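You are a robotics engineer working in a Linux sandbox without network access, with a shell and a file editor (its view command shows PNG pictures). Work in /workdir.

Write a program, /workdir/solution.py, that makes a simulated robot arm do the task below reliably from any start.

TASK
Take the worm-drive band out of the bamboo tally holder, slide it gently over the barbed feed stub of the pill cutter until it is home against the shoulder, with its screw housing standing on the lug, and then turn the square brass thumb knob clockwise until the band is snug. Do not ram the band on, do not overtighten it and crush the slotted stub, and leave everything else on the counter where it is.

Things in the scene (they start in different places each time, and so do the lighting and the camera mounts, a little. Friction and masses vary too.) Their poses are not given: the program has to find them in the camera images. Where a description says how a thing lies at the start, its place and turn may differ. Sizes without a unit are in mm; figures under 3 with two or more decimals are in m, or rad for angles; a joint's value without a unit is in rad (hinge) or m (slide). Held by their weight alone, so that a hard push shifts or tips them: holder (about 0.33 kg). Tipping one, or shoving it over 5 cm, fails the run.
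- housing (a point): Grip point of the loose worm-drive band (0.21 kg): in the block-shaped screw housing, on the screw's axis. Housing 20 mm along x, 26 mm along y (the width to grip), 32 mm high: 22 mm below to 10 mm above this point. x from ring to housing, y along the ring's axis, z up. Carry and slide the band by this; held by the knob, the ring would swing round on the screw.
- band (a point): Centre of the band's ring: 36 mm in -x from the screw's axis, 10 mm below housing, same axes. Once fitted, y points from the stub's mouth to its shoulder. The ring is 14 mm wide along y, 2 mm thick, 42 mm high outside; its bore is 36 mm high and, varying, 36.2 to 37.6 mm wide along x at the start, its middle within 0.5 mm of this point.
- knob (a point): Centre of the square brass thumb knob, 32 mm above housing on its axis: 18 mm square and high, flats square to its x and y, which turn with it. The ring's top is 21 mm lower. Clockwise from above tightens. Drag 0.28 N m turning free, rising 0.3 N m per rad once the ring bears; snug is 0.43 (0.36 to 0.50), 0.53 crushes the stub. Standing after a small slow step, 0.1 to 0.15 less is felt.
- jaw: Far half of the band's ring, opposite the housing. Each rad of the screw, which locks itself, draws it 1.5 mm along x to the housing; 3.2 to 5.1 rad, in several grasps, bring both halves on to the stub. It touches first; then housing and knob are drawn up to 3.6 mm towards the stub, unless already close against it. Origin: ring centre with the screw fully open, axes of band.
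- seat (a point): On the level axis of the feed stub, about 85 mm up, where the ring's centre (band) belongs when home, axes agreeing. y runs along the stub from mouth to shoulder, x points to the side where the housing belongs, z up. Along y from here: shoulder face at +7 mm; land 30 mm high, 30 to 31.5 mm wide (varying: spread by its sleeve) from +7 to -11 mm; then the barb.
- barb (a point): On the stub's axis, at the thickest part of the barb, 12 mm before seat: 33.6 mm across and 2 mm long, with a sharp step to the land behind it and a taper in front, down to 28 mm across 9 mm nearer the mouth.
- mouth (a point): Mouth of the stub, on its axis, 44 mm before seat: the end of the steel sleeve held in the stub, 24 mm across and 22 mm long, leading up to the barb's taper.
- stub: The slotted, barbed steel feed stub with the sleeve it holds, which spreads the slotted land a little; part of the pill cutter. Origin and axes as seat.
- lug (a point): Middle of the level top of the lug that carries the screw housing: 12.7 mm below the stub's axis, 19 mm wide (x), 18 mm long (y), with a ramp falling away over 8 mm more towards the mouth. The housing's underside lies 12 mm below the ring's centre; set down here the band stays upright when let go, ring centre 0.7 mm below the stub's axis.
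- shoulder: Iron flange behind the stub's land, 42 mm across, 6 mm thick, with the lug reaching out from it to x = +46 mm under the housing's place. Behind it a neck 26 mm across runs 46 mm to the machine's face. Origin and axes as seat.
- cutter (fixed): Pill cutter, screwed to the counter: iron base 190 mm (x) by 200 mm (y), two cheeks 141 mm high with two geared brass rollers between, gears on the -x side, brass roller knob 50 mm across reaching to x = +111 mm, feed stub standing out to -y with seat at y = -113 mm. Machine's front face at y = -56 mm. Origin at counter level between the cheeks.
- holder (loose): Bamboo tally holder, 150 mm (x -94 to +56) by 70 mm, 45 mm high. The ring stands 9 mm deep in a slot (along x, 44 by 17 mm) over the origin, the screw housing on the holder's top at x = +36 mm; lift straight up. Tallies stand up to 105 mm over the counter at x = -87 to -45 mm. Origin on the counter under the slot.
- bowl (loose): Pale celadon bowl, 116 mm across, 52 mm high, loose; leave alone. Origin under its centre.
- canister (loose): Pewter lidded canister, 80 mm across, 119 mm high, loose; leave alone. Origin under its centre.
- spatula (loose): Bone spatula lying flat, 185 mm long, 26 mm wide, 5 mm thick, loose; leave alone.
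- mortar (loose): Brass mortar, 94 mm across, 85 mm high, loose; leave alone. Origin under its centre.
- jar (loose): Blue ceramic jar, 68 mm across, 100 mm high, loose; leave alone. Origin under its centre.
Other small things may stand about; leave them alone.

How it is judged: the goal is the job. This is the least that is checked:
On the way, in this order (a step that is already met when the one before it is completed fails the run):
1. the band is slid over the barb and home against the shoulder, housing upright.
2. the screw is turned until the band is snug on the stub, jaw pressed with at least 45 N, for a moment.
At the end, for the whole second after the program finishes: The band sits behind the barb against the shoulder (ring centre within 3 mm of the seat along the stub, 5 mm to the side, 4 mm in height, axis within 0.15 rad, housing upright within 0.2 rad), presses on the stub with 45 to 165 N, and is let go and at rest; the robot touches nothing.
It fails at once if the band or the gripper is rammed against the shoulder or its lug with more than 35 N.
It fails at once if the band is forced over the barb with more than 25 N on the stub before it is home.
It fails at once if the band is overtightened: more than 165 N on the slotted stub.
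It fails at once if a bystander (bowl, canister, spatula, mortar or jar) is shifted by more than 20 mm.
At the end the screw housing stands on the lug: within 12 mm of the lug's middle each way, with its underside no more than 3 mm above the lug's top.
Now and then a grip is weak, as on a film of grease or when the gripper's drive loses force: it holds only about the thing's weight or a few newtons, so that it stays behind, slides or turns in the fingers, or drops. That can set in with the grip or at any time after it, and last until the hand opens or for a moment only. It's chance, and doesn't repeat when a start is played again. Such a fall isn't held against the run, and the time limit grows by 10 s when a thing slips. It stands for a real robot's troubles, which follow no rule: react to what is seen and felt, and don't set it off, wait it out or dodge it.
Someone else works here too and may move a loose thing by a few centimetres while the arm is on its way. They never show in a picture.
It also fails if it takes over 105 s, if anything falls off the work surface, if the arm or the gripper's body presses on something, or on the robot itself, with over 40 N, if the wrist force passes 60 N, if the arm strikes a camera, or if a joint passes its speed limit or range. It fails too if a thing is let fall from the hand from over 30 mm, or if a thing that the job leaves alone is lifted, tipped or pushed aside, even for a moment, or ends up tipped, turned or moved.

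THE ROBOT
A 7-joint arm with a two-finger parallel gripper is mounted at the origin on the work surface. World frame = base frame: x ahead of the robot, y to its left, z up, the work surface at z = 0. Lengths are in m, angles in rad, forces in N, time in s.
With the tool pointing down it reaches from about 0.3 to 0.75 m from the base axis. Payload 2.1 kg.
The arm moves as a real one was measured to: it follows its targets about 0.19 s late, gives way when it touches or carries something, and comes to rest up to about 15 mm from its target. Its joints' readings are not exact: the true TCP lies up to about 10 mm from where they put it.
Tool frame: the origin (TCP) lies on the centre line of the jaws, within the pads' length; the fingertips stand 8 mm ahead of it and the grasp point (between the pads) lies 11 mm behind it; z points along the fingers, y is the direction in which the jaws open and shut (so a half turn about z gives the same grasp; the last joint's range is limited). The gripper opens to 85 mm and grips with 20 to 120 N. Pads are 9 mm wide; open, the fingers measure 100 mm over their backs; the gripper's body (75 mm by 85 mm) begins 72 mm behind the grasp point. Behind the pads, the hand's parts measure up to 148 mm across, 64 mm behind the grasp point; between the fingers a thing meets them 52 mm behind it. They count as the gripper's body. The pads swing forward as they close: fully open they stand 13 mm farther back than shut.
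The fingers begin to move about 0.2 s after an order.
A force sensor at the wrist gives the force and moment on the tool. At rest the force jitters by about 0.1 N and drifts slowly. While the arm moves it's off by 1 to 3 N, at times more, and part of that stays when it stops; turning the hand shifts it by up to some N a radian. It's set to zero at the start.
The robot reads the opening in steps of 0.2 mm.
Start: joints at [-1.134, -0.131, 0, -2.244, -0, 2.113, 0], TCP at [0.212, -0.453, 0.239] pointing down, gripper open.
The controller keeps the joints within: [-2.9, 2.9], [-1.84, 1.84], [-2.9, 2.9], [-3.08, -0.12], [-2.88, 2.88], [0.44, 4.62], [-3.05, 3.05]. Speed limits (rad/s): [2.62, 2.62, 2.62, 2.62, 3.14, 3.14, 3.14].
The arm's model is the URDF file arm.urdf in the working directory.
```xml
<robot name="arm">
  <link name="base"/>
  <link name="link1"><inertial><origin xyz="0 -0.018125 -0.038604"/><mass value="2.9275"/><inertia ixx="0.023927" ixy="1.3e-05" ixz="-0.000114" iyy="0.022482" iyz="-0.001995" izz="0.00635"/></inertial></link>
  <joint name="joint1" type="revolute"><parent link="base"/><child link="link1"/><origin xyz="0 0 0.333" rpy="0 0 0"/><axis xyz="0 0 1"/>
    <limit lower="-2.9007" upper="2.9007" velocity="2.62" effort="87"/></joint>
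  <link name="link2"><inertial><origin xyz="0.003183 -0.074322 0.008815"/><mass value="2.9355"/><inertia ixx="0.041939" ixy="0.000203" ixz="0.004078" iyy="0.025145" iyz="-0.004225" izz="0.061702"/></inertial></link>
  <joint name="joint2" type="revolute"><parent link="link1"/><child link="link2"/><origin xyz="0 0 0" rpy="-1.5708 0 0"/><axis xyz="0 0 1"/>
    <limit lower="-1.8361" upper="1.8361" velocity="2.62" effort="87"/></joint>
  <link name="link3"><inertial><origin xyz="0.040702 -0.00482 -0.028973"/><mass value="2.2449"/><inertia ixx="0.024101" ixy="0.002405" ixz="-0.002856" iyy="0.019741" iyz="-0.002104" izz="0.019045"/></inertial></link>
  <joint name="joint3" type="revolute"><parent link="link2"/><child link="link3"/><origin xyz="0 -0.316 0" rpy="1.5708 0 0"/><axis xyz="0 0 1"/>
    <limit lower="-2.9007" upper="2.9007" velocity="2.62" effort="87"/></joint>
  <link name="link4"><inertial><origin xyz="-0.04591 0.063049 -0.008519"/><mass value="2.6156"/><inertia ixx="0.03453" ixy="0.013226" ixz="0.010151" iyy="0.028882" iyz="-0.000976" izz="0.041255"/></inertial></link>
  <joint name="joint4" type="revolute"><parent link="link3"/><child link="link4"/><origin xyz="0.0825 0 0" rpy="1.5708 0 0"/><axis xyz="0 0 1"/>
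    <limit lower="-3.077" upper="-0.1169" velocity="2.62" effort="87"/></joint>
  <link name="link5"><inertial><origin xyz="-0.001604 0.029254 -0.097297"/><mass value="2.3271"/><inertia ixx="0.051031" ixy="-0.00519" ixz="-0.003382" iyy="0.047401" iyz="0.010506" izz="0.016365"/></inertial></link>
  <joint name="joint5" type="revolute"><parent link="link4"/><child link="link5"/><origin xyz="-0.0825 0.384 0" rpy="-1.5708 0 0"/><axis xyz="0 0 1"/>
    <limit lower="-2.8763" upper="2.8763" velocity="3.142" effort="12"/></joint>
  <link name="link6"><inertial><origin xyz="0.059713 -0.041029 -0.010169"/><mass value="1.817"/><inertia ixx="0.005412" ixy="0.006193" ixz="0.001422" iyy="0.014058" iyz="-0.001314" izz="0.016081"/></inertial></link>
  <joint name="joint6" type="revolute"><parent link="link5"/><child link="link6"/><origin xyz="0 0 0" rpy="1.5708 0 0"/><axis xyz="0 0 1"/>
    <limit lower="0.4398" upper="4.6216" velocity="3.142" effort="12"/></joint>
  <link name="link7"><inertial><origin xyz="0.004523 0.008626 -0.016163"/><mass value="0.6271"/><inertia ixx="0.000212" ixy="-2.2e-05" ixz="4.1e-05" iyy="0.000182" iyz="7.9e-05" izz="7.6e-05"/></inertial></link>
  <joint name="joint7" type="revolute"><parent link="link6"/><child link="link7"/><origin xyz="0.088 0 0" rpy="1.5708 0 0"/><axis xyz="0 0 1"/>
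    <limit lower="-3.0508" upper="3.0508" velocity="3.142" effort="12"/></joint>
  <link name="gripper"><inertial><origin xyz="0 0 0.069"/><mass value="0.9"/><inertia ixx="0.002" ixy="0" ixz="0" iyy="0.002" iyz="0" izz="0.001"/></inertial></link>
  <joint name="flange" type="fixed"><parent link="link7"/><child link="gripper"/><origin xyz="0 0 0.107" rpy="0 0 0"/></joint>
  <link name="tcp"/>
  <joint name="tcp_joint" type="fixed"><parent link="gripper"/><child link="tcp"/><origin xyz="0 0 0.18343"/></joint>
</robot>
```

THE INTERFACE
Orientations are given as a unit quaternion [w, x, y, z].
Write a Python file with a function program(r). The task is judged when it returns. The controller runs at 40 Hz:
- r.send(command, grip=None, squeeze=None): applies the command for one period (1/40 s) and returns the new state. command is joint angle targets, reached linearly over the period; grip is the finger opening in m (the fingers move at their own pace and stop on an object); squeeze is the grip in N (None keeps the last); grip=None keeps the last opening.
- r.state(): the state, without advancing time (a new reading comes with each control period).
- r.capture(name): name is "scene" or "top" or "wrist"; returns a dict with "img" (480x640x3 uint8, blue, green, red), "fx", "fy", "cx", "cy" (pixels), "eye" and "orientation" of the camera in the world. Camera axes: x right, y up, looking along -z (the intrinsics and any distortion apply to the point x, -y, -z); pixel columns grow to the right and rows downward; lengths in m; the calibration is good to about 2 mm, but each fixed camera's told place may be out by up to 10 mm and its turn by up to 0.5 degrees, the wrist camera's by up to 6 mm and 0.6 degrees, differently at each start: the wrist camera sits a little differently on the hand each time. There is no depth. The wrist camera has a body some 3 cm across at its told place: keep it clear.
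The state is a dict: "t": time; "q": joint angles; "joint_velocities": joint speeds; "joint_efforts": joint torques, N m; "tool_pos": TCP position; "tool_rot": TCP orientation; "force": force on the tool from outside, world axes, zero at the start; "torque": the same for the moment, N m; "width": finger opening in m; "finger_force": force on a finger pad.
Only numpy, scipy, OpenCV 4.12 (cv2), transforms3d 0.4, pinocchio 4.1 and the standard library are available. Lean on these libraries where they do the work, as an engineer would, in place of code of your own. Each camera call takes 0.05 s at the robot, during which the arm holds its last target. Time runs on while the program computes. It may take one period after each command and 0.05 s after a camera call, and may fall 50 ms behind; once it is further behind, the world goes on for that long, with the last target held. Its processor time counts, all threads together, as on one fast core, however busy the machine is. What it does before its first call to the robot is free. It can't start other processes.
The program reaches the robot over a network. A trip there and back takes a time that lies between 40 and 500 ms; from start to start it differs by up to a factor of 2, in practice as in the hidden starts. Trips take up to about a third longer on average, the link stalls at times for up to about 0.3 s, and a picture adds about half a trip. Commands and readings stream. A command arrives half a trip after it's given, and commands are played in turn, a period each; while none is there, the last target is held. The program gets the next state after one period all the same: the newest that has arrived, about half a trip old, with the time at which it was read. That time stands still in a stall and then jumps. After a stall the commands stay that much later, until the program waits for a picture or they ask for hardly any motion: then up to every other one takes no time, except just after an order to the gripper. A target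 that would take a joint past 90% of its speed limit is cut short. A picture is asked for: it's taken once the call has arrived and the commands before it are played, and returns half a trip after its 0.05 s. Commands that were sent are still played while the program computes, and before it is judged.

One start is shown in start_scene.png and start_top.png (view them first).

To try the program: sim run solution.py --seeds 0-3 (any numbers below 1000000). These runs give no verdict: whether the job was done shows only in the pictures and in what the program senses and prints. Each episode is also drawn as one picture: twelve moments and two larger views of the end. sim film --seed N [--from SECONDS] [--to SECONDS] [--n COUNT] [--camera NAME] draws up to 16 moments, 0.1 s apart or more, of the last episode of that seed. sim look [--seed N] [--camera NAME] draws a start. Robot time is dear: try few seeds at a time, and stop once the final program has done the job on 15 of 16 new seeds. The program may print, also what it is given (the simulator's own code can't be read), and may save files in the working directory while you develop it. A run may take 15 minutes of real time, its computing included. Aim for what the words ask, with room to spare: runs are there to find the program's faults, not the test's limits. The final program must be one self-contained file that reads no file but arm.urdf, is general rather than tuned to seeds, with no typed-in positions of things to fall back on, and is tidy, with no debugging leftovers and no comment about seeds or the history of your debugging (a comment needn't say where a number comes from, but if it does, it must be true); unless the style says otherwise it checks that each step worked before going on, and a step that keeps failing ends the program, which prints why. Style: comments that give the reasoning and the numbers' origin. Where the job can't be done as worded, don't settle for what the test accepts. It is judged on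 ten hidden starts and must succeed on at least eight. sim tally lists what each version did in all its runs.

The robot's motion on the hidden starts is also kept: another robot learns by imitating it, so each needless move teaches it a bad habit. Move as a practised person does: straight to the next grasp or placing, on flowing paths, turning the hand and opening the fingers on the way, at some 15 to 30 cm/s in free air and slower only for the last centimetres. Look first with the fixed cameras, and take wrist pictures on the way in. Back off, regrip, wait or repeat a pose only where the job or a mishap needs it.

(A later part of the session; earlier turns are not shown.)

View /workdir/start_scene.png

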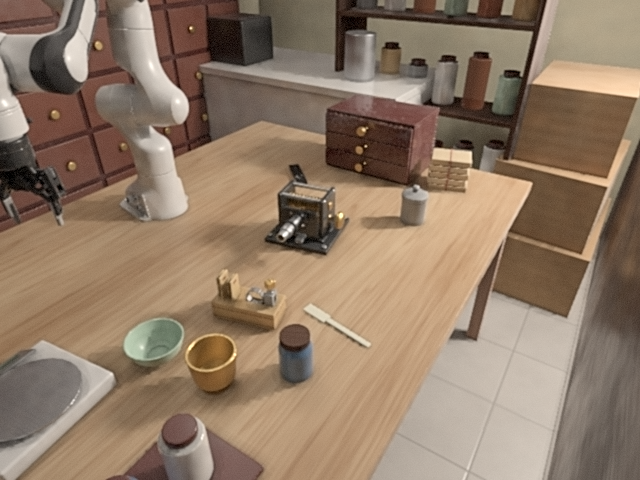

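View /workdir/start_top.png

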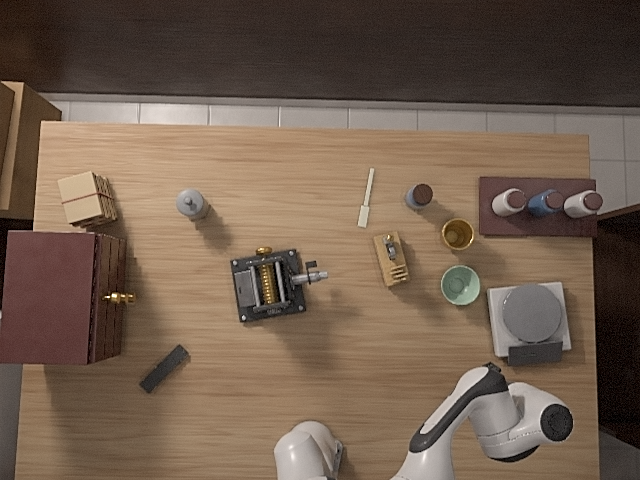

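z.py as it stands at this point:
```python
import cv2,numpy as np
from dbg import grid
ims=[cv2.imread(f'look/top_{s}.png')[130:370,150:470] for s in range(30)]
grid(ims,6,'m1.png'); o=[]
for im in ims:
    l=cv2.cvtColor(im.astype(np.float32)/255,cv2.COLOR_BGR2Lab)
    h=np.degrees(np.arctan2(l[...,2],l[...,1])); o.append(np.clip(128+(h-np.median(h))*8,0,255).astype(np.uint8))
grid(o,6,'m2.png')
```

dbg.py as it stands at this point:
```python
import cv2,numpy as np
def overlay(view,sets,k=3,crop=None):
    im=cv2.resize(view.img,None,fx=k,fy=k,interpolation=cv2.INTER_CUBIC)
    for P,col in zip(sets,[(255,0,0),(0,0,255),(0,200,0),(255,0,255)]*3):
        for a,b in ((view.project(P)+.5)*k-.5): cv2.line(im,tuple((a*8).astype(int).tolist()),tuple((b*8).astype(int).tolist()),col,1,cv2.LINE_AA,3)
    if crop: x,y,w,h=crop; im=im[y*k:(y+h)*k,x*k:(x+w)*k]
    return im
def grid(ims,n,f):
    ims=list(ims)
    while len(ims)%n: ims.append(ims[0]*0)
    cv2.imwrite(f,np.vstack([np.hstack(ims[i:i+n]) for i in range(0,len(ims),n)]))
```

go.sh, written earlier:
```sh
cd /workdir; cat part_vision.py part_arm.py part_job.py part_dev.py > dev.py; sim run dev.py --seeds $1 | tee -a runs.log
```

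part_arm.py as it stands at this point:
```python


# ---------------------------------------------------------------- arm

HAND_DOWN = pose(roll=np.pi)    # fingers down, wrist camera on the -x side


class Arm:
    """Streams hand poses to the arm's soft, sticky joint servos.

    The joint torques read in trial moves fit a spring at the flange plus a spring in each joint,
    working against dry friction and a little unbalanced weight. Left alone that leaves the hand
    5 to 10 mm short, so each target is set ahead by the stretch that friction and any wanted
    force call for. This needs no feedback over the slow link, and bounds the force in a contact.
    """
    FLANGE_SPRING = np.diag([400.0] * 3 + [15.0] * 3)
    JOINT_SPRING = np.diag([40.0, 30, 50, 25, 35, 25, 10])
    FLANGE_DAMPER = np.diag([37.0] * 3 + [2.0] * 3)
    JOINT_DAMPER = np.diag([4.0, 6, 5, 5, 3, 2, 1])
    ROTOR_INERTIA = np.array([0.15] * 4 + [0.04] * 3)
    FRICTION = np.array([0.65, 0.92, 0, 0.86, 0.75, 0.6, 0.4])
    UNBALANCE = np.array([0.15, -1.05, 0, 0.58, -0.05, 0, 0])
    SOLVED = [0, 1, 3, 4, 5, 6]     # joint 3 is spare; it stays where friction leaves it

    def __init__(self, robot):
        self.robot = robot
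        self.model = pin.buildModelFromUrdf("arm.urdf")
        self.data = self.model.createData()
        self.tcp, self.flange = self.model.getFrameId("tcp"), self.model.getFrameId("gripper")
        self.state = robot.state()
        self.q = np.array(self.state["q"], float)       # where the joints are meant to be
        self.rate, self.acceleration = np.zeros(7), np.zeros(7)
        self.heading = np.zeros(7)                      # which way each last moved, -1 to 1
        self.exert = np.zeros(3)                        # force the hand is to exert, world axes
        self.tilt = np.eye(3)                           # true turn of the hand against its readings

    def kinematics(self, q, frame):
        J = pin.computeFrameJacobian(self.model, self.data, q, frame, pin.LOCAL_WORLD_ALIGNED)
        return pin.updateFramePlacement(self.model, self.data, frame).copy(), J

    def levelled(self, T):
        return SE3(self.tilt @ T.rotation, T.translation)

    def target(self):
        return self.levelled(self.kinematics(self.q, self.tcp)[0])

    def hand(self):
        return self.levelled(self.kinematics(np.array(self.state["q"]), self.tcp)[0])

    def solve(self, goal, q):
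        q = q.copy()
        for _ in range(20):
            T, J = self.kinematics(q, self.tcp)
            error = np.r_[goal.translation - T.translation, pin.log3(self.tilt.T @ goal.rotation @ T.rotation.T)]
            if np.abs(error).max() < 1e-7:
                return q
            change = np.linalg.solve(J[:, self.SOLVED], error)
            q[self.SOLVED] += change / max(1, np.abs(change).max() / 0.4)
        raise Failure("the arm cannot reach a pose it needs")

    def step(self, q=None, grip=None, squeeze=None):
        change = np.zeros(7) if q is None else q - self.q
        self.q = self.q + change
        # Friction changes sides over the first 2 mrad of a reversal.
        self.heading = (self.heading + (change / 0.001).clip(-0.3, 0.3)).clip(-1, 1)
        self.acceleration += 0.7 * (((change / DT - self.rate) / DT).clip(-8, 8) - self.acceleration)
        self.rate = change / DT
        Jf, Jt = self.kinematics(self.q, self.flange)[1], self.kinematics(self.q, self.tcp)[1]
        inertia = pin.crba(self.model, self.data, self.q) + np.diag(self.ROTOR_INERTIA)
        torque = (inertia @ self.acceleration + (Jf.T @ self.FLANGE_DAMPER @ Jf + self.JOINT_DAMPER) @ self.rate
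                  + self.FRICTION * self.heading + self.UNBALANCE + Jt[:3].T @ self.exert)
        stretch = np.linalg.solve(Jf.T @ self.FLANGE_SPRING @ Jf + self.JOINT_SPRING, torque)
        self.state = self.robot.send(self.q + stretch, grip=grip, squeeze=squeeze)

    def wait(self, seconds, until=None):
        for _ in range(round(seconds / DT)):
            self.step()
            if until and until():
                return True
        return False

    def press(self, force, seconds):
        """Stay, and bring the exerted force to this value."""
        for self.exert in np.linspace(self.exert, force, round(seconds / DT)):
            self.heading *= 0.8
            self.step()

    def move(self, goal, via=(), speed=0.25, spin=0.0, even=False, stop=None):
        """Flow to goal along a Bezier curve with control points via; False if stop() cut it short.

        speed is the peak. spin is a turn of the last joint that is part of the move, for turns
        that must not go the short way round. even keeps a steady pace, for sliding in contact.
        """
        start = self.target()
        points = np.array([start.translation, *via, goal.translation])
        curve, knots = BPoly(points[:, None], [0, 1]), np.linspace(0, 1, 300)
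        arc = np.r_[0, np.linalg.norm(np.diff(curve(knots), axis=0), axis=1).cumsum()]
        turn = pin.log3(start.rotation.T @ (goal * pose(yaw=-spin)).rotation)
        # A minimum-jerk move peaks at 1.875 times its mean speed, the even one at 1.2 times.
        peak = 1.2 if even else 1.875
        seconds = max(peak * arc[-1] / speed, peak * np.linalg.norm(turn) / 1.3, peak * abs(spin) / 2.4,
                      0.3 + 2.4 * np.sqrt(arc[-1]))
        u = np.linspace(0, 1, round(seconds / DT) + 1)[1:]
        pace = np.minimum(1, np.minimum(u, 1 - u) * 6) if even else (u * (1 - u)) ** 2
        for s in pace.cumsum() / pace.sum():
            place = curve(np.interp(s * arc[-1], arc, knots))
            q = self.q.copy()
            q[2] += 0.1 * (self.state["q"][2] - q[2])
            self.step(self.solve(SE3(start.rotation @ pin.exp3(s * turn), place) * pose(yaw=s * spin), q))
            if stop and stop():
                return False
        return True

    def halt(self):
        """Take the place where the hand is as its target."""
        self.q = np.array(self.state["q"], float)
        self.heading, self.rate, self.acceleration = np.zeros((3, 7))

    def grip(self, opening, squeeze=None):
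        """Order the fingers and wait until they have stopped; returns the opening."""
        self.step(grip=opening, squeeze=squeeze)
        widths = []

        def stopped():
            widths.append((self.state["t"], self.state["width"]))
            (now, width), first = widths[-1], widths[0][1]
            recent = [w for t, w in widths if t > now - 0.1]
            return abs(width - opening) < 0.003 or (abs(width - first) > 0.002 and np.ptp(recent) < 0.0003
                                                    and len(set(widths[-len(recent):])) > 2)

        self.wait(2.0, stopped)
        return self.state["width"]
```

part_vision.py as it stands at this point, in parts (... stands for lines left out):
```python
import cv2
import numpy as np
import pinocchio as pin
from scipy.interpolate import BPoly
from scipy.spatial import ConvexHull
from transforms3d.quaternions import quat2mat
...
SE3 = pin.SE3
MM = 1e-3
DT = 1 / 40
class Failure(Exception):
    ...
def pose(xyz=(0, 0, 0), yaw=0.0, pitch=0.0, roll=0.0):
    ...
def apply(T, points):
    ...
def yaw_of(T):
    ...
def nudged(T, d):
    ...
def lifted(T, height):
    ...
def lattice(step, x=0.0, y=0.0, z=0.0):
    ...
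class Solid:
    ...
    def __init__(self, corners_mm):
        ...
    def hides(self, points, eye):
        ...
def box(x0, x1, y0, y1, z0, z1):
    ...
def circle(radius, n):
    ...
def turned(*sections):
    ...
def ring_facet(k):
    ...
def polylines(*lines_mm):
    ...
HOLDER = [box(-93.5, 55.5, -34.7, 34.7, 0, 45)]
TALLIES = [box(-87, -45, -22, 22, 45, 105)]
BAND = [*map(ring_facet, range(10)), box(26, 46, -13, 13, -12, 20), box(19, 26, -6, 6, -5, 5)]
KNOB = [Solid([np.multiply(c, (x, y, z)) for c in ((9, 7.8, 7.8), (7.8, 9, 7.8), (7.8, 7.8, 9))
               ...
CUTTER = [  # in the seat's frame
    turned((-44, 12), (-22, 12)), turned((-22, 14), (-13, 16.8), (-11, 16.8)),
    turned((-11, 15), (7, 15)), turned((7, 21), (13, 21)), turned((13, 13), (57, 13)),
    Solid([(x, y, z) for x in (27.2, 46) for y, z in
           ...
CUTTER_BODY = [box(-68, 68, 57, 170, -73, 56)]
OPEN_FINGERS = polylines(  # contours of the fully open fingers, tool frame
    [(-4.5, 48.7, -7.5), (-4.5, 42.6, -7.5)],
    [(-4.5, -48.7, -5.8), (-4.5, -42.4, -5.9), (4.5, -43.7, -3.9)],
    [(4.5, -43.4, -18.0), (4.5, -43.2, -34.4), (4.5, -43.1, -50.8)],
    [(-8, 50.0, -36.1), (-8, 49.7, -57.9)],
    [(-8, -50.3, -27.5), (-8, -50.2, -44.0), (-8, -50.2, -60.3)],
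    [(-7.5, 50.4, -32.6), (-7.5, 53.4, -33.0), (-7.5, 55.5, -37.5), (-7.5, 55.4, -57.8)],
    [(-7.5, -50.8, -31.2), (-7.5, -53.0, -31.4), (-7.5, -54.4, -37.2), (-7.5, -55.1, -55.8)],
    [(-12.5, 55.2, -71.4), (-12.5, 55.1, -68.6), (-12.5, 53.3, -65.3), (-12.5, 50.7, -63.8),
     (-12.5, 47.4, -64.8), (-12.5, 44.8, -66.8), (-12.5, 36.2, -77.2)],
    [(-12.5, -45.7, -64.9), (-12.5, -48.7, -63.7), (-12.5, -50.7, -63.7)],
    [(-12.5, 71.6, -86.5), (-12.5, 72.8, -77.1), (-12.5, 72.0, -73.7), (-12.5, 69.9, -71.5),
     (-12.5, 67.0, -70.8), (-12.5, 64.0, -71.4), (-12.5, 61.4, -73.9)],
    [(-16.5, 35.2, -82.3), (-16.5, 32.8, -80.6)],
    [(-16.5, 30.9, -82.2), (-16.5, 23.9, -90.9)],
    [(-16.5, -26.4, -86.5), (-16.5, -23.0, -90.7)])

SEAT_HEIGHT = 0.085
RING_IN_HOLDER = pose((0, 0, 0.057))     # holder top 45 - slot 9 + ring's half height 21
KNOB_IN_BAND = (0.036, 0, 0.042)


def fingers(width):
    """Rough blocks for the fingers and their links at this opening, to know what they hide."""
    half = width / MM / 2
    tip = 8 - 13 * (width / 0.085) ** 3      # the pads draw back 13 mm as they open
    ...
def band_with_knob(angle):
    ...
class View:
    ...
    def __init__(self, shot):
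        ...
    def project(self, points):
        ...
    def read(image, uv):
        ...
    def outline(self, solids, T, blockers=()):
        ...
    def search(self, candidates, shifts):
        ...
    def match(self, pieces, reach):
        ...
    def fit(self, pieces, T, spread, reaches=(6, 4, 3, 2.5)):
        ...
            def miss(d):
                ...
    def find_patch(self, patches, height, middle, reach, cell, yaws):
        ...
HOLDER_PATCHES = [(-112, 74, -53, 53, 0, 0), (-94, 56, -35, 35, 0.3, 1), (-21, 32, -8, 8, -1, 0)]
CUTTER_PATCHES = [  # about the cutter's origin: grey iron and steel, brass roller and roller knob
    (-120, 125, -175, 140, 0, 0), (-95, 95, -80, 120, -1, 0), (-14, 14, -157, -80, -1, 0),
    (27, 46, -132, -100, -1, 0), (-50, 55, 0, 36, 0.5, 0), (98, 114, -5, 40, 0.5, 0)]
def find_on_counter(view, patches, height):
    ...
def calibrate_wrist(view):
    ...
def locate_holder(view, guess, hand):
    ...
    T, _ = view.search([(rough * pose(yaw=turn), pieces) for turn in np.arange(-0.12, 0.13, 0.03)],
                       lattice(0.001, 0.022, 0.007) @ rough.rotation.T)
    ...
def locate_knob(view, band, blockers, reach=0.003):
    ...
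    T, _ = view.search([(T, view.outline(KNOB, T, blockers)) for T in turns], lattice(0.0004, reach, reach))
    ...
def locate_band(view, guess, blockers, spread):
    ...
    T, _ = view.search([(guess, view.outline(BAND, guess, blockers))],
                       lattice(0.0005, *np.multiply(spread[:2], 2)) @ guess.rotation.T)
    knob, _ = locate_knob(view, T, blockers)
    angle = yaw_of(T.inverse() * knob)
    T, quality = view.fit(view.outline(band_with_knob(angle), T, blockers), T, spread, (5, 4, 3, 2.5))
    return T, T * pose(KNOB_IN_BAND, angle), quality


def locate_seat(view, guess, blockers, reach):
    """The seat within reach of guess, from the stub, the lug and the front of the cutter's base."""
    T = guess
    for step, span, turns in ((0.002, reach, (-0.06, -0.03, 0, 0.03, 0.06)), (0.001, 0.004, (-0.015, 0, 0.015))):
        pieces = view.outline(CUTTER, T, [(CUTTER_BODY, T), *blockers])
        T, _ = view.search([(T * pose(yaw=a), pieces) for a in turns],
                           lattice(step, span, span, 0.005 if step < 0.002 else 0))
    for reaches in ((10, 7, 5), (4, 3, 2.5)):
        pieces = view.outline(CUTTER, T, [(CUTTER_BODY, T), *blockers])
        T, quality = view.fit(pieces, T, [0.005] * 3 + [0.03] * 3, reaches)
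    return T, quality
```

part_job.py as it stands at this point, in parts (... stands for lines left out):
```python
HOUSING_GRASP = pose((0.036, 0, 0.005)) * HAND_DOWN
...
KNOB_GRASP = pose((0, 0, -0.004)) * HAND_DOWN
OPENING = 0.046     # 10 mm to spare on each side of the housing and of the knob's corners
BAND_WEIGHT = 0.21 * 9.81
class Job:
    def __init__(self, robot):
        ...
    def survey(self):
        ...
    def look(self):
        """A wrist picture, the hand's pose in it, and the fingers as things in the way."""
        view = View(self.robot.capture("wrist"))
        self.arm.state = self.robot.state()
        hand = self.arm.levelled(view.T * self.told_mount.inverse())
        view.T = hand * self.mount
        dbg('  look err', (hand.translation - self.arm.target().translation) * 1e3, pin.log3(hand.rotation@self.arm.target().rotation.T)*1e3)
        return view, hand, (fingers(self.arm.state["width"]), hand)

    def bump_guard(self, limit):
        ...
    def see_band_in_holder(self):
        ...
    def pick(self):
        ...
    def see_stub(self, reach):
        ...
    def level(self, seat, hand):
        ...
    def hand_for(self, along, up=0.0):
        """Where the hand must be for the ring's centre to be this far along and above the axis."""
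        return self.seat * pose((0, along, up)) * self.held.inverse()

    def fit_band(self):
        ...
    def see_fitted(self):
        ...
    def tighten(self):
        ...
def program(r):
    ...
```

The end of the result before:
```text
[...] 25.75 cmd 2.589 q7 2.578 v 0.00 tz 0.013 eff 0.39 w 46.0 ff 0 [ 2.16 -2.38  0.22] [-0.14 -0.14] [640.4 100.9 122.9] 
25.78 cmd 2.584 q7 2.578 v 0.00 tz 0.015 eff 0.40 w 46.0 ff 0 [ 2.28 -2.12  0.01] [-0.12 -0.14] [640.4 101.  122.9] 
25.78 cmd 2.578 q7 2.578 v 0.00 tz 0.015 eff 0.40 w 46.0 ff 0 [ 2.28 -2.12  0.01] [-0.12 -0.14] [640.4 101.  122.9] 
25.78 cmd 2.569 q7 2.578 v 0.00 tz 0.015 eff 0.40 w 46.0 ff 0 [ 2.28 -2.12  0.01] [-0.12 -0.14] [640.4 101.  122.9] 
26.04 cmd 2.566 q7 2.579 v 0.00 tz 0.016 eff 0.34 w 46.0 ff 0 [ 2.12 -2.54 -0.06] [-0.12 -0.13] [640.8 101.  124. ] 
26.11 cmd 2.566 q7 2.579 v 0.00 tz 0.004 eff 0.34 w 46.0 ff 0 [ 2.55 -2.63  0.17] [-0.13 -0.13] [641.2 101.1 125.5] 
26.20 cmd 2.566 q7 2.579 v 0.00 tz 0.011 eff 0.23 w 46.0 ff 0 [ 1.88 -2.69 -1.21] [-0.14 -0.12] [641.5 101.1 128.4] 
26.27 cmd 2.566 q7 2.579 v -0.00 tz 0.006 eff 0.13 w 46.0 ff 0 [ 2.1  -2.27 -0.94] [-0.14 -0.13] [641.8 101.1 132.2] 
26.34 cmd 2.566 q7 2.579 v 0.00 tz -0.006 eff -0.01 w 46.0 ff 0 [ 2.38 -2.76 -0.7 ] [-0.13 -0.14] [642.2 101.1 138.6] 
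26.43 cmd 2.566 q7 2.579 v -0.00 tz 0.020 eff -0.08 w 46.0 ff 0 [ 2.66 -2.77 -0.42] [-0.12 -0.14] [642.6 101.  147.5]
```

```bash
cd /workdir; cat > z.py <<'E'
import pickle,numpy as np
from transforms3d.quaternions import quat2mat
L=pickle.load(open('d/run_222142847.pkl','rb'))
S=[s for c,s,g in L['steps'] if 17.9<s['t']<26]
T=np.array([(s['t'],s['q'][6],-(quat2mat(s['tool_rot']).T@s['torque'])[2],s['torque'][2]) for s in S])
for i in range(0,len(T)-8,8): print(T[i:i+8].mean(0).round(3),T[i:i+8,2].std().round(3))
E
python3 z.py
```

```text
[18.01  -2.565  0.034  0.034] 0.003
[18.203 -2.566  0.038  0.038] 0.007
[18.374 -2.566  0.036  0.036] 0.01
[18.599 -2.566  0.048  0.047] 0.006
[18.804 -2.566  0.052  0.051] 0.004
[19.004 -2.566  0.108  0.104] 0.027
[19.2   -2.53   0.325  0.317] 0.066
[19.396 -2.352  0.36   0.35 ] 0.006
[19.597 -2.095  0.371  0.362] 0.006
[19.805 -1.824  0.366  0.358] 0.006
[20.003 -1.567  0.372  0.364] 0.005
[20.2   -1.311  0.371  0.364] 0.004
[20.405 -1.045  0.373  0.365] 0.007
[20.604 -0.786  0.369  0.361] 0.008
[20.799 -0.533  0.372  0.364] 0.011
[20.998 -0.275  0.361  0.353] 0.006
[ 2.1205e+01 -6.0000e-03  3.6100e-01  3.5300e-01] 0.007
[21.399  0.242  0.351  0.341] 0.006
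[21.596  0.479  0.345  0.332] 0.008
[21.796  0.697  0.353  0.337] 0.009
[22.002  0.92   0.359  0.338] 0.004
[22.147  1.08   0.356  0.334] 0.0
[22.36   1.286  0.348  0.327] 0.008
[22.6    1.439  0.344  0.323] 0.007
[22.795  1.52   0.35   0.33 ] 0.01
[23.005  1.695  0.349  0.329] 0.007
[23.202  1.87   0.344  0.324] 0.007
[23.407  2.009  0.35   0.331] 0.009
[23.594  2.177  0.37   0.352] 0.01
[23.8    2.336  0.42   0.403] 0.023
[23.988  2.461  0.482  0.466] 0.022
[24.058  2.503  0.505  0.489] 0.0
[24.402  2.576  0.578  0.561] 0.009
[24.591  2.576  0.574  0.558] 0.006
[24.804  2.576  0.575  0.558] 0.005
[25.003  2.576  0.571  0.554] 0.007
[25.205  2.576  0.539  0.528] 0.013
[25.401  2.576  0.432  0.425] 0.168
[2.5605e+01 2.5780e+00 8.0000e-03 1.0000e-02] 0.009
[2.5768e+01 2.5780e+00 1.1000e-02 1.2000e-02] 0.004
```

```bash
cd /workdir; python3 - <<'E'
s=open('part_arm.py').read()
a=s.index("    def move("); b=s.index("    def halt(")
s=s[:a]+'''    def move(self, *poses, speed=0.3, spin=0.0, even=False, stop=None):
        """Flow to the last pose along a Bezier curve whose control points are the poses before it.

        speed is the peak. spin is a turn of the last joint that is part of the move, for turns
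        that must not go the short way round. even keeps a steady pace between short ramps, in
        place of a minimum-jerk one. Returns False, with the arm halted, if stop() came true.
        """
        start = self.target()
        poses = [start, *poses[:-1], poses[-1] * pose(yaw=-spin)]
        control = np.array([np.r_[T.translation, pin.log3(start.rotation.T @ T.rotation), 0] for T in poses])
        control[-1, 6] = spin
        curve, knots = BPoly(control[:, None], [0, 1]), np.linspace(0, 1, 300)
        # The least time for each bit of the curve. The last joint manages 2 rad/s at most.
        bits = np.diff(curve(knots), axis=0) / np.r_[[speed] * 3, [1.4] * 3, 1.85]
        clock = np.r_[0, np.linalg.norm(bits, axis=1).cumsum()]
        # Peak over mean pace is 1.2 or 1.875; short moves are bound by acceleration (1 m/s^2).
        seconds = max((1.2 if even else 1.875) * clock[-1], 0.3 + 2.4 * np.sqrt(clock[-1] * speed))
        u = np.linspace(0, 1, round(seconds / DT) + 1)[1:]
        pace = np.minimum(1, np.minimum(u, 1 - u) * 6) if even else (u * (1 - u)) ** 2
        for point in curve(np.interp(pace.cumsum() / pace.sum() * clock[-1], clock, knots)):
            q = self.q.copy()
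            q[2] += 0.1 * (self.state["q"][2] - q[2])
            self.step(self.solve(SE3(start.rotation @ pin.exp3(point[3:6]), point[:3]) * pose(yaw=point[6]), q))
            if stop and stop():
                self.halt()
                return False
        return True

    def halt(self):
        """Stop. A hand that is held up by something takes the place where it is as its target."""
        for share in np.linspace(1, 0, 7)[1:]:
            self.step(self.q + self.rate * share * DT)

    def give_way(self):
        """Drop the stretch that has built up against an obstacle: aim at where the hand is."""
        self.q = np.array(self.state["q"], float)
        self.heading, self.rate, self.acceleration = np.zeros((3, 7))

    def close(self):
        """Close the fingers until they bear on something; returns the opening."""
        self.step(grip=0, squeeze=SQUEEZE)
        self.wait(1.8, lambda: self.state["finger_force"] > 0.9 * SQUEEZE or self.state["width"] < 0.005)
        return self.state["width"]

    def open(self):
        self.step(grip=OPENING)
        if not self.wait(2.5, lambda: self.state["width"] > 0.031):
            raise Failure("the fingers do not open")
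'''
s=s.replace('''        """Stop. A hand that is held up by something takes the place where it is as its target."""''','''        """Brake to a stand."""''')
s=s.replace('''HAND_DOWN = pose(roll=np.pi)    # fingers down, wrist camera on the -x side
''','''HAND_DOWN = pose(roll=np.pi)    # fingers down, wrist camera on the -x side
OPENING = 0.046                 # 10 mm to spare on each side of the housing and the knob's corners
SQUEEZE = 100                   # across 9 mm pads this carries 0.9 N m, twice the snug torque
''')
open('part_arm.py','w').write(s)
s=open('part_vision.py').read()
s=s.replace('''def locate_seat(''','''def locate_held_band(view, hand, held, knob_angle, in_way):
    """The band in the hand: as it was gripped, unless a slipped pose explains the picture better."""
    # The pads fix all but x, z and the pitch. The picture tells little about z, the line of sight.
    firm = locate_band(view, hand * held, [in_way], [0.0015, 0.0005, 0.0004, 0.005, 0.015, 0.005])
    if firm[2] > 0.47:
        return firm
    # Pads that have slid up on to the knob have turned the band until a flat faces them.
    square = (np.pi / 4 - knob_angle) % (np.pi / 2) - np.pi / 4
    best = firm
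    for yaw, sunk in ((0, 0.008), (square, 0.03)):
        pivot = hand * pose((0, 0, 0.005 + sunk)) * HAND_DOWN
        poses = [pivot * pose(pitch=pitch) * pose(yaw=yaw) * pose((-0.036, 0, -0.01))
                 for pitch in np.arange(-0.9, 0.91, 0.1)]
        T, _ = view.search([(T, view.outline(band_with_knob(knob_angle), T, [in_way])) for T in poses],
                           lattice(0.001, 0.022, 0, 0.016) @ hand.rotation.T)
        loose = locate_band(view, T, [in_way], [0.0015, 0.0007, 0.003, 0.01, 0.06, 0.02])
        if loose[2] > best[2] + 0.06:
            best = loose
    return best


def locate_seat(''')
s=s.replace('''

SEAT_HEIGHT =''','''

HAND_DOWN = pose(roll=np.pi)             # fingers down, wrist camera on the -x side
SEAT_HEIGHT =''')
open('part_vision.py','w').write(s)
s=open('part_arm.py').read().replace("HAND_DOWN = pose(roll=np.pi)    # fingers down, wrist camera on the -x side\n","")
open('part_arm.py','w').write(s)
E
cat > part_job.py <<'E'


# ---------------------------------------------------------------- the job

# Fingertips (8 mm ahead of the TCP) 23 mm down the housing's 32: a long bearing for the pads,
# 9 mm clear of whatever the housing stands on.
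HOUSING_GRASP = pose((0.036, 0, 0.005)) * HAND_DOWN
# Fingertips 3 mm below the knob, 9 mm above the ring and the housing.
KNOB_GRASP = pose((0, 0, -0.004)) * HAND_DOWN
# At full squeeze the opening reads 4 mm less than the thing gripped (26 and 18 mm).
HOUSING_WIDTH, KNOB_WIDTH = (0.020, 0.027), (0.0115, 0.0165)
BAND_WEIGHT = np.array([0, 0, 0.21 * 9.81])
WRIST_RANGE = 2.9           # of the last joint's 3.05 rad; its target runs a little ahead
FREE_TURN, LONGEST_TURN = 3.2, 5.7      # the ring bears after 3.2 to 5.1 rad, and is snug 0.5 later
TRUSTED = 0.35              # share of an outline found on edges: about 0.5 if right, 0.3 at most if not
TRIES = 4


class Lost(Exception):
    """The band is not in the hand, or not where it was left."""


class DragGauge:
    """Tells from the screw's drag how much farther it is safe to turn.

    Snug is 0.15 N m above the free drag, within 0.08 to 0.22. The rise is used, not the torque
    itself, since the sensor's zero wanders and the free drag was felt to differ from 0.28 N m.
    Readings come up to a second late, so the hand is never sent past the angle at which the
    steepest rise would reach the aim. That is 0.8 N m per rad: trial turns ended far steeper
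    than the 0.3 N m per rad stated.
    """
    AIM, SNUG, STEEPEST = 0.15, 0.12, 0.8

    def __init__(self):
        self.samples = []       # (angle, torque)
        self.drag, self.rise, self.limit = None, 0.0, FREE_TURN

    def feel(self, angle, torque):
        """Take a reading made while turning; standing, less is felt."""
        self.samples.append((angle, torque))
        angle, self.drag = np.mean(self.samples[-4:], 0)
        free = [t for a, t in self.samples if angle - 1.3 < a < angle - 0.55]
        if len(free) > 4:
            rise = max(0.0, self.drag - np.median(free))
            # Once clear of the noise the rise only grows.
            self.rise = max(rise, self.rise if self.rise > 0.05 else 0)
        self.allow(angle)

    def allow(self, angle):
        lead = (self.AIM - self.rise) / self.STEEPEST
        self.limit = angle + lead if self.rise > 0.05 else max(FREE_TURN, angle + lead)

    def snug(self):
        return self.rise >= self.SNUG


class Job:
    def __init__(self, robot):
        self.robot = robot
        self.arm = Arm(robot)
        self.holder = self.seat = None          # poses, kept up to date from the pictures
        self.seat_seen = False                  # by the wrist camera, which is ten times finer
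        self.told_mount = self.mount = None     # wrist camera in the hand: as told, and true
        self.held = None                        # band in the hand
        self.knob_angle = 0.0                   # knob in the band

    def run(self):
        self.survey()
        for _ in range(TRIES):
            try:
                self.pick()
                self.carry()
                self.slide_on()
                break
            except Lost as why:
                print("Trying again:", why)
                self.retreat()
        else:
            raise Failure("the band keeps slipping from the hand")
        self.tighten()

    # ---- looking

    def survey(self):
        """Find holder and cutter from above, and the wrist camera's mount from the open fingers."""
        top, wrist = View(self.robot.capture("top")), View(self.robot.capture("wrist"))
        self.holder, holder_score = find_on_counter(top, HOLDER_PATCHES, 0.045)
        cutter, cutter_score = find_on_counter(top, CUTTER_PATCHES, 0.05)
        self.seat = cutter * pose((0, -0.113, SEAT_HEIGHT))
        wrist.T = self.told_mount = self.arm.hand().inverse() * wrist.T
        self.mount, quality = calibrate_wrist(wrist)
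        dbg('survey', holder_score, cutter_score, quality, self.holder, self.seat)
        if holder_score < 0.3 or cutter_score < 0.5:
            raise Failure("the top camera does not show the holder and the cutter")
        if quality < TRUSTED:
            raise Failure("the wrist camera does not show the fingers")

    def look(self):
        """A wrist picture, the hand's pose in it, and the fingers as things in the way."""
        view = View(self.robot.capture("wrist"))
        self.arm.state = self.robot.state()
        hand = self.arm.levelled(view.T * self.told_mount.inverse())
        view.T = hand * self.mount
        dbg('  look err', (hand.translation - self.arm.target().translation) * 1e3)
        return view, hand, (fingers(self.arm.state["width"]), hand)

    def see_loose_band(self):
        """The band in its holder."""
        view, _, in_way = self.look()
        holder, holder_quality = locate_holder(view, self.holder, in_way)
        band, knob, quality = locate_band(view, holder * RING_IN_HOLDER, [(HOLDER, holder), in_way],
                                          [0.0015, 0.0012, 0.0005, 0.025, 0.015, 0.015])
        dbg('holder', holder_quality, holder, 'band', quality, holder.inverse() * band)
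        show(view, (HOLDER, holder), (BAND, band), (KNOB, knob))
        if min(holder_quality, quality) < TRUSTED:
            raise Failure("the band is not to be seen in the holder")
        self.holder = pose(holder.translation, yaw_of(holder))
        self.knob_angle = yaw_of(band.inverse() * knob)
        return pose(apply(band, HOUSING_GRASP.translation), yaw_of(band)) * pose(-HOUSING_GRASP.translation)

    def see_held_band(self, view, hand, in_way):
        if self.arm.state["width"] < 0.01:
            raise Lost("the fingers are empty")
        band, knob, quality = locate_held_band(view, hand, self.held, self.knob_angle, in_way)
        dbg('held', quality, hand.inverse() * band)
        show(view, (BAND, band), (KNOB, knob))
        if quality < TRUSTED:
            raise Failure("the band lies in the hand in a way that cannot be made out")
        self.held = hand.inverse() * band
        return band

    def see_seat(self, view, hand, blockers):
        """Update the seat. Returns the correction this makes to other poses from the same picture."""
        seat, quality = locate_seat(view, self.seat, blockers, 0.006 if self.seat_seen else 0.04)
        dbg('seat', quality, seat)
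        show(view, (CUTTER, seat))
        if quality < TRUSTED:
            raise Failure("the stub is not to be seen")
        # The stub is level, so any tilt it shows is the hand's, from errors in the joints' readings.
        right = pin.exp3(np.cross(seat.rotation[:, 2], [0, 0, 1]))
        correction = SE3(right, hand.translation - right @ hand.translation)
        self.arm.tilt = right @ self.arm.tilt
        self.seat, self.seat_seen = correction * seat, True
        return correction

    def see_band_and_stub(self):
        """Band in the hand and stub, in one picture. Returns the band's pose in the seat's frame."""
        view, hand, in_way = self.look()
        band = self.see_held_band(view, hand, in_way)
        correction = self.see_seat(view, hand, [in_way, (BAND, band)])
        dbg('rel', self.seat.inverse() * correction * band)
        return self.seat.inverse() * correction * band

    def see_fitted_band(self):
        """The band standing free on the stub. Returns its pose in the seat's frame, and the knob."""
        view, hand, in_way = self.look()
        blockers = [in_way, (CUTTER[:6], self.seat)]
        guess = self.seat * pose((-0.002, -0.001, -0.0005))
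        band, knob, quality = locate_band(view, guess, blockers, [0.002, 0.002, 0.0007, 0.02, 0.02, 0.05])
        correction = self.see_seat(view, hand, [in_way, (BAND, band)])
        dbg('fitted', quality, self.seat.inverse() * correction * band, yaw_of(knob))
        show(view, (BAND, band), (KNOB, knob))
        if quality < TRUSTED:
            raise Failure("the band is not to be seen on the stub")
        return self.seat.inverse() * correction * band, correction * knob

    # ---- from the holder to the stub

    def bumped(self, limit):
        """A test for contact. The sensor is 1 to 3 N off in motion, so limit must be well above."""
        rest = np.array(self.arm.state["force"])
        return lambda: np.linalg.norm(self.arm.state["force"] - rest) > limit

    def slipped(self):
        """A test for the pads sliding off the housing."""
        gripped = self.arm.state["width"]
        return lambda: self.arm.state["width"] < gripped - 0.003

    def pick(self):
        arm = self.arm
        arm.step(grip=OPENING)
        # From 12 cm up the wrist camera takes in the holder even if it has been moved.
        arm.move(lifted(self.holder * RING_IN_HOLDER * HOUSING_GRASP, 0.12), speed=0.4)
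        for _ in range(2 * TRIES):
            grasp = self.see_loose_band() * HOUSING_GRASP
            above = lifted(grasp, 0.066)        # fingertips 1 cm over the knob
            if np.linalg.norm(arm.hand().translation - above.translation) > 0.012:
                arm.move(above)
                continue
            if arm.move(above, lifted(grasp, 0.04), grasp, speed=0.11, stop=self.bumped(8)):
                width = arm.close()
                dbg('gripped', width, arm.hand().translation * 1e3 - grasp.translation * 1e3, arm.state['finger_force'])
                if HOUSING_WIDTH[0] < width < HOUSING_WIDTH[1]:
                    # The pads centre and square the housing; what the arm missed by in x and z stays.
                    missed = arm.hand().actInv(grasp.translation) * [1, 0, 1]
                    self.held = pose(missed) * HOUSING_GRASP.inverse()
                    return
                arm.open()
            print("Trying again: the fingers missed the housing")
            arm.give_way()
            arm.move(lifted(arm.target(), 0.08))
        raise Failure("the housing cannot be gripped")

    def hand_for(self, along, up=0.0):
        """Where the hand must be for the ring's centre to be this far along and above the axis."""
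        return self.seat * pose((0, along, up)) * self.held.inverse()

    def carry(self):
        """Straight up out of the slot, over the tallies, to a first look at the stub.

        There the ring passes 7 mm over the barb, should the top camera have been 25 mm out.
        """
        arm = self.arm
        arm.exert = BAND_WEIGHT
        start, slipped = arm.target(), self.slipped()
        if not arm.move(lifted(start, 0.08), lifted(start, 0.125), self.hand_for(-0.075, 0.045),
                        speed=0.33, stop=slipped):
            band = self.see_held_band(*self.look())
            if band.translation[2] < self.holder.translation[2] + 0.065:
                raise Lost("the band stayed in the holder")
            arm.move(lifted(arm.target(), 0.05), self.hand_for(-0.075, 0.045))
        self.see_band_and_stub()

    def slide_on(self):
        """Line up in front of the mouth, slide home, set the housing on the lug and let go.

        The ring clears the barb by 1.2 mm, but the taper catches it from 4 mm off, and the soft
        arm gives way by that much to a few newtons.
        """
        arm = self.arm
        start = -0.06       # the ring's face 9 mm before the mouth
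        arm.move(self.hand_for(start - 0.006, 0.01), self.hand_for(start), speed=0.15)
        for _ in range(2 * TRIES):
            band = self.see_band_and_stub()
            if np.hypot(*band.translation[::2]) > 0.004 or np.linalg.norm(pin.log3(band.rotation)) > 0.08:
                arm.move(self.hand_for(start), speed=0.1)
                continue
            rest, bumped, slipped = np.array(arm.state["force"]), self.bumped(9), self.slipped()
            # At 3 cm/s a jam has built up to some 20 N at worst by the time it is felt and stopped.
            if arm.move(self.hand_for(start + 0.003), self.hand_for(start + 0.008), self.hand_for(0),
                        speed=0.03, even=True, stop=lambda: bumped() or slipped()) and self.press_home(rest):
                arm.give_way()
                arm.press(np.zeros(3), 0.2)
                arm.open()
                return
            if arm.state["width"] < 0.01:
                raise Lost("the band slipped from the fingers at the stub")
            print("Trying again: the ring did not go home")
            arm.give_way()
            arm.exert = BAND_WEIGHT
            arm.move(arm.target() * self.held * pose((0, start - self.depth(), 0)) * self.held.inverse(), speed=0.05)
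        raise Failure("the ring does not go over the barb")

    def depth(self):
        """How far along the stub the held ring is from home."""
        return (self.seat.inverse() * self.arm.hand() * self.held).translation[1]

    def press_home(self, rest):
        """Lean on the shoulder and the lug; True once the shoulder is felt where it should be."""
        arm = self.arm
        arm.press(self.seat.rotation @ [0, 6, -1], 0.3)

        def home():
            return (rest - arm.state["force"]) @ self.seat.rotation[:, 1] > 2.5 and self.depth() > -0.0025

        ok = arm.wait(1.2, home)
        dbg('home', ok, arm.state['force'] - rest, self.seat.inverse() * arm.hand() * self.held)
        return ok

    def retreat(self):
        """Let go and get clear, upwards."""
        self.arm.exert = np.zeros(3)
        self.arm.open()
        self.arm.move(lifted(self.arm.target(), 0.05))

    # ---- the screw

    def tighten(self):
        arm, gauge, turned, left_at = self.arm, DragGauge(), 0.0, None
        arm.move(lifted(self.seat * pose(KNOB_IN_BAND) * KNOB_GRASP, 0.0) if False else lifted(arm.target(), 0.033))
        for _ in range(TRIES + 2):
            band, knob = self.see_fitted_band()
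            # The land leaves the ring 4 mm of play; any farther out and it would clamp the barb.
            if band.translation[1] < -0.0035:
                raise Failure("the band has come back over the barb")
            if left_at is not None:     # the slot shows what the knob did, should it have slipped
                turned += (left_at - yaw_of(knob) + np.pi / 2) % np.pi - np.pi / 2
            if self.grip_knob(knob, LONGEST_TURN - turned):
                turn = self.turn_knob(gauge, turned)
            else:
                print("Trying again: no hold on the knob")
                turn = 0.0
            turned, left_at = turned + turn, yaw_of(knob) - turn
            arm.press(np.zeros(3), 0.2)
            arm.open()
            dbg('turned', turned, gauge.rise, gauge.drag, arm.q[6])
            if gauge.snug():
                break
            if turned > LONGEST_TURN + 0.5:
                raise Failure("the screw turns on without the ring bearing")
        else:
            raise Failure("the knob keeps slipping")
        arm.move(lifted(arm.target(), 0.05))
        band, _ = self.see_fitted_band()
        if abs(band.translation[1]) > 0.003:
            raise Failure("the band is snug, but not against the shoulder")
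        print(f"Done: snug after {turned:.1f} rad, drag {gauge.rise:.2f} N m above free")

    def grip_knob(self, knob, to_go):
        """Wind the wrist back, in quarter turns, far enough for to_go rad if it can, and grip."""
        arm = self.arm
        aligned = arm.q[6] + yaw_of(arm.target()) - yaw_of(knob)
        lowest = max(-WRIST_RANGE, min(arm.q[6] - np.pi / 4, WRIST_RANGE - max(to_go, 0.7) - np.pi / 2))
        spin = lowest + (aligned - lowest) % (np.pi / 2) - arm.q[6]
        arm.move(pose(knob.translation, yaw_of(arm.target()) - spin) * KNOB_GRASP, spin=spin, even=True, speed=0.1)
        width = arm.close()
        dbg('knob', width, arm.hand().translation * 1e3 - knob.translation * 1e3, arm.state['finger_force'], arm.q[6])
        return KNOB_WIDTH[0] < width < KNOB_WIDTH[1]

    def turn_knob(self, gauge, turned):
        """Turn until snug, the end of the wrist's range or a slip; returns the angle the hand made."""
        arm = self.arm
        gripped, start, speed, last = arm.state["width"], arm.q[6], 0.0, None
        # The drag levers the housing back off the shoulder with 0.28 N m / 56 mm = 5 N: lean on it.
        arm.press(self.seat.rotation @ [0, 7, -2], 0.2)
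        gauge.allow(turned)
        idle = 0.0
        while not gauge.snug() and idle < 1.5:
            state = arm.state
            if state["t"] != last:      # the same reading comes again while the link stalls
                last, made = state["t"], state["q"][6] - start
                torque = -quat2mat(state["tool_rot"])[:, 2] @ state["torque"]
                turning = state["joint_velocities"][6] > 0.03
                # A knob that turns in the fingers prises them open, and hardly drags.
                if abs(state["width"] - gripped) > 0.0015 or (turning and made > 0.15 and torque < 0.12):
                    print("Trying again: the knob slips in the fingers")
                    break
                if turning and made > 0.03:
                    gauge.feel(turned + made, torque)
                if state["q"][6] > WRIST_RANGE - 0.04:
                    break
            room = min(start + gauge.limit - turned, WRIST_RANGE) - arm.q[6]
            speed = max(0.0, min(speed + 4 * DT, 1.5, 6 * room))
            idle = idle + DT if speed < 0.02 else 0.0
            arm.step(arm.q + np.eye(7)[6] * speed * DT)
        return arm.q[6] - start


def program(r):
    try:
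        Job(r).run()
    except Failure as why:
        print("Stopped:", why)
E
sed -i 's/lifted(self.seat \* pose(KNOB_IN_BAND) \* KNOB_GRASP, 0.0) if False else //' part_job.py
cat > shows.py <<'E'
import sys,pickle
from part_vision import *; from dbg import *
ims=[]
for f in sys.argv[1:]:
  L=pickle.load(open(f,'rb')); by={}
  for i,T,things in L['shows']: by.setdefault(i,(T,[]))[1].extend(things)
  for i,(T,things) in by.items():
    v=View(L['shots'][i]); v.img=L['shots'][i]['img']; v.T=SE3(T); th=[([Solid(c) for c in m],SE3(P)) for m,P in things]
    im=overlay(v,[apply(P,v.outline(m,P,th)) for m,P in th],2,(190,90,320,380)); ims.append(im if len(sys.argv)<3 else cv2.resize(im,None,fx=.5,fy=.5,interpolation=cv2.INTER_AREA))
grid(ims,3 if len(sys.argv)<3 else 6,'m1.png')
E
sh go.sh 1-3
```

```text
seed 1: ran (26.77 s, 1.18 s of it while the program computed)
  peaks (forces smoothed over 0.04 s; joint_speed as a share of its limit): {'wrist_N': 10.82, 'joint_speed': 0.6}
  printed:
    0.0 survey 0.5495 0.8372 0.6946 <493.0 -192.0 0.0|0.000 -0.000 0.520> <615.9 71.2 85.0|0.000 -0.000 0.240>
    3.6   look err [0.24 0.11 -0.11]
    3.6 holder 0.4852 <500.5 -221.3 2.3|-0.001 0.005 0.527> band 0.5436 <-0.7 0.0 57.0|-0.014 0.013 -0.004>
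    4.9   look err [-0.03 0.62 0.06]
    4.9 holder 0.3781 <499.7 -219.8 0.0|-0.002 0.006 0.531> band 0.5177 <0.1 0.1 57.0|-0.015 0.002 -0.003>
    7.0 gripped 0.02212 [0.68 0.37 1.08] 101.2
    8.9   look err [-0.90 0.02 0.18]
    8.9 held 0.5228 <-35.1 -0.3 5.6|3.136 -0.005 0.004>
    8.9 seat 0.5423 <625.4 47.4 84.4|-0.008 -0.008 0.224>
    8.9 rel <-1.6 -49.5 45.9|0.004 0.013 0.010>
    10.2   look err [-0.66 -1.46 -0.84]
    10.2 held 0.5318 <-35.2 -0.3 5.3|3.134 -0.003 0.009>
    10.2 seat 0.3929 <624.7 49.7 85.0|-0.001 0.004 0.226>
    10.2 rel <-1.4 -63.1 -0.6|-0.000 -0.005 -0.009>
    13.4 home True [0.47 -2.54 1.60] <2.2 0.2 -0.0|-0.009 -0.004 0.001>
    14.7   look err [1.58 -0.42 -0.87]
    14.7 seat 0.5668 <625.5 48.9 85.9|-0.003 -0.003 0.225>
    14.7 fitted 0.5156 <1.6 -0.1 -1.6|-0.015 0.007 -0.001> 2.963
    17.4 knob 0.01381 [-0.41 0.16 -3.61] 99.78 -2.864
    24.2 turned 4.353 0.1209 0.5001 1.489
    25.1   look err [0.87 -0.90 -1.22]
    25.1 seat 0.655 <624.5 47.7 87.9|-0.008 0.009 0.220>
    25.1 fitted 0.4759 <-3.5 -0.9 -2.7|0.015 0.003 0.011> 1.809
    Done: snug after 4.4 rad, drag 0.12 N m above free
    d/run_222387649.pkl
seed 2: ran (33.32 s, 1.34 s of it while the program computed)
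  peaks (forces smoothed over 0.04 s; joint_speed as a share of its limit): {'wrist_N': 10.46, 'joint_speed': 0.6}
  printed:
    0.0 survey 0.6154 0.8391 0.8165 <517.0 -275.0 0.0|0.000 -0.000 0.080> <587.6 41.3 85.0|0.000 0.000 -0.200>
    3.3   look err [-0.32 0.48 0.02]
    3.3 holder 0.6583 <501.4 -287.9 2.1|0.001 0.004 0.039> band 0.6379 <-1.1 -0.2 57.0|-0.014 0.007 0.003>
    4.6   look err [0.15 0.59 -0.42]
    4.6 holder 0.6617 <503.2 -285.8 1.0|0.002 0.003 0.041> band 0.5614 <-2.3 0.1 56.9|-0.015 0.005 -0.002>
    6.8 gripped 0.02212 [0.66 0.37 1.01] 101.3
    8.7   look err [-0.34 -0.19 -0.16]
    8.7 held 0.5101 <-35.6 -0.1 5.6|3.137 -0.004 0.003>
    8.7 seat 0.5644 <581.0 29.8 84.6|-0.000 -0.010 -0.205>
    8.7 rel <5.7 -62.5 45.7|-0.004 0.014 -0.000>
    10.0   look err [-0.22 -1.16 0.49]
    10.0 held 0.5236 <-34.5 -0.0 6.0|3.136 0.014 0.008>
    10.0 seat 0.5114 <580.6 31.5 85.2|0.004 0.001 -0.203>
    10.0 rel <1.1 -62.8 0.2|-0.008 -0.017 -0.007>
    Trying again: the ring did not go home
    14.5   look err [0.94 -0.10 -1.58]
    14.5 held 0.5208 <-34.4 -0.1 6.2|3.134 0.017 0.011>
    14.5 seat 0.4994 <580.5 31.2 84.9|0.000 -0.000 -0.203>
    14.5 rel <0.7 -59.5 -0.9|-0.014 0.005 -0.018>
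    17.8 home True [-0.24 -6.22 1.12] <-0.1 0.8 0.7|-0.003 -0.001 0.002>
    19.2   look err [0.43 -0.14 -1.21]
    19.2 seat 0.5425 <581.3 30.5 85.2|0.001 -0.004 -0.205>
    19.2 fitted 0.6447 <-1.0 -0.4 -0.9|-0.022 0.000 0.018> 2.415
    22.1 knob 0.01398 [0.51 0.14 -5.05] 95.46 -2.381
    30.5 turned 4.485 0.1226 0.4732 2.103
    31.3   look err [0.42 0.58 -1.15]
    31.3 seat 0.6877 <580.2 27.9 84.5|-0.004 -0.007 -0.205>
    31.3 fitted 0.5289 <-3.8 -0.1 0.1|-0.015 0.017 -0.026> 1.067
    Done: snug after 4.5 rad, drag 0.12 N m above free
    d/run_222397826.pkl
seed 3: ran (25.3 s, 1.73 s of it while the program computed)
  peaks (forces smoothed over 0.04 s; joint_speed as a share of its limit): {'wrist_N': 10.09, 'joint_speed': 0.58}
  printed:
    0.0 survey 0.6697 0.8077 0.8031 <514.0 -112.0 0.0|0.000 -0.000 0.080> <606.5 124.1 85.0|0.000 -0.000 0.040>
    3.5   look err [-0.33 0.20 0.04]
    3.5 holder 0.6028 <514.5 -114.7 2.0|-0.000 0.001 0.041> band 0.4849 <-1.1 0.2 57.0|-0.005 -0.002 0.014>
    4.7   look err [-0.23 0.33 -0.31]
    4.7 holder 0.6237 <514.4 -112.7 1.6|-0.002 -0.003 0.042> band 0.4472 <-0.6 0.5 56.8|-0.003 -0.005 0.012>
    6.7 gripped 0.02212 [0.63 0.29 1.12] 100.9
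    8.2   look err [-1.04 0.02 0.44]
    8.2 held 0.5055 <-34.6 -0.7 10.7|3.130 -0.004 0.017>
    8.2 seat 0.5063 <609.9 123.1 82.9|-0.008 -0.013 0.038>
    8.2 rel <-1.6 -73.4 42.4|-0.003 0.016 -0.016>
    10.0   look err [-0.61 -0.50 -1.13]
    10.0 held 0.5329 <-34.6 -0.8 10.8|3.128 -0.003 0.020>
    10.0 seat 0.4325 <609.2 124.7 85.0|0.004 0.000 0.041>
    10.0 rel <-0.8 -61.6 -2.0|-0.009 0.002 -0.007>
    13.2 home True [0.84 -4.36 0.44] <-0.1 0.7 -0.8|-0.002 0.000 0.001>
    14.6   look err [1.41 -0.15 -0.79]
    14.6 seat 0.6199 <609.4 123.6 86.5|-0.006 -0.003 0.039>
    14.6 fitted 0.6406 <-1.7 0.1 -2.6|-0.016 -0.011 -0.002> 2.32
    17.1 knob 0.01381 [-0.34 0.24 -3.84] 99.55 -2.111
    22.7 turned 3.644 0.1211 0.4728 1.533
    23.5   look err [0.85 -0.70 -1.12]
    23.5 seat 0.6277 <608.7 122.4 86.7|0.004 0.004 0.039>
    23.5 fitted 0.5527 <-4.1 -0.4 -0.9|-0.017 0.018 -0.022> 1.843
    Done: snug after 3.6 rad, drag 0.12 N m above free
    d/run_222387248.pkl
seed 1 drawn, picture: /workdir/pics/film_8_1.png
seed 2 drawn, picture: /workdir/pics/film_8_2.png
seed 3 drawn, picture: /workdir/pics/film_8_3.png
3 run
```

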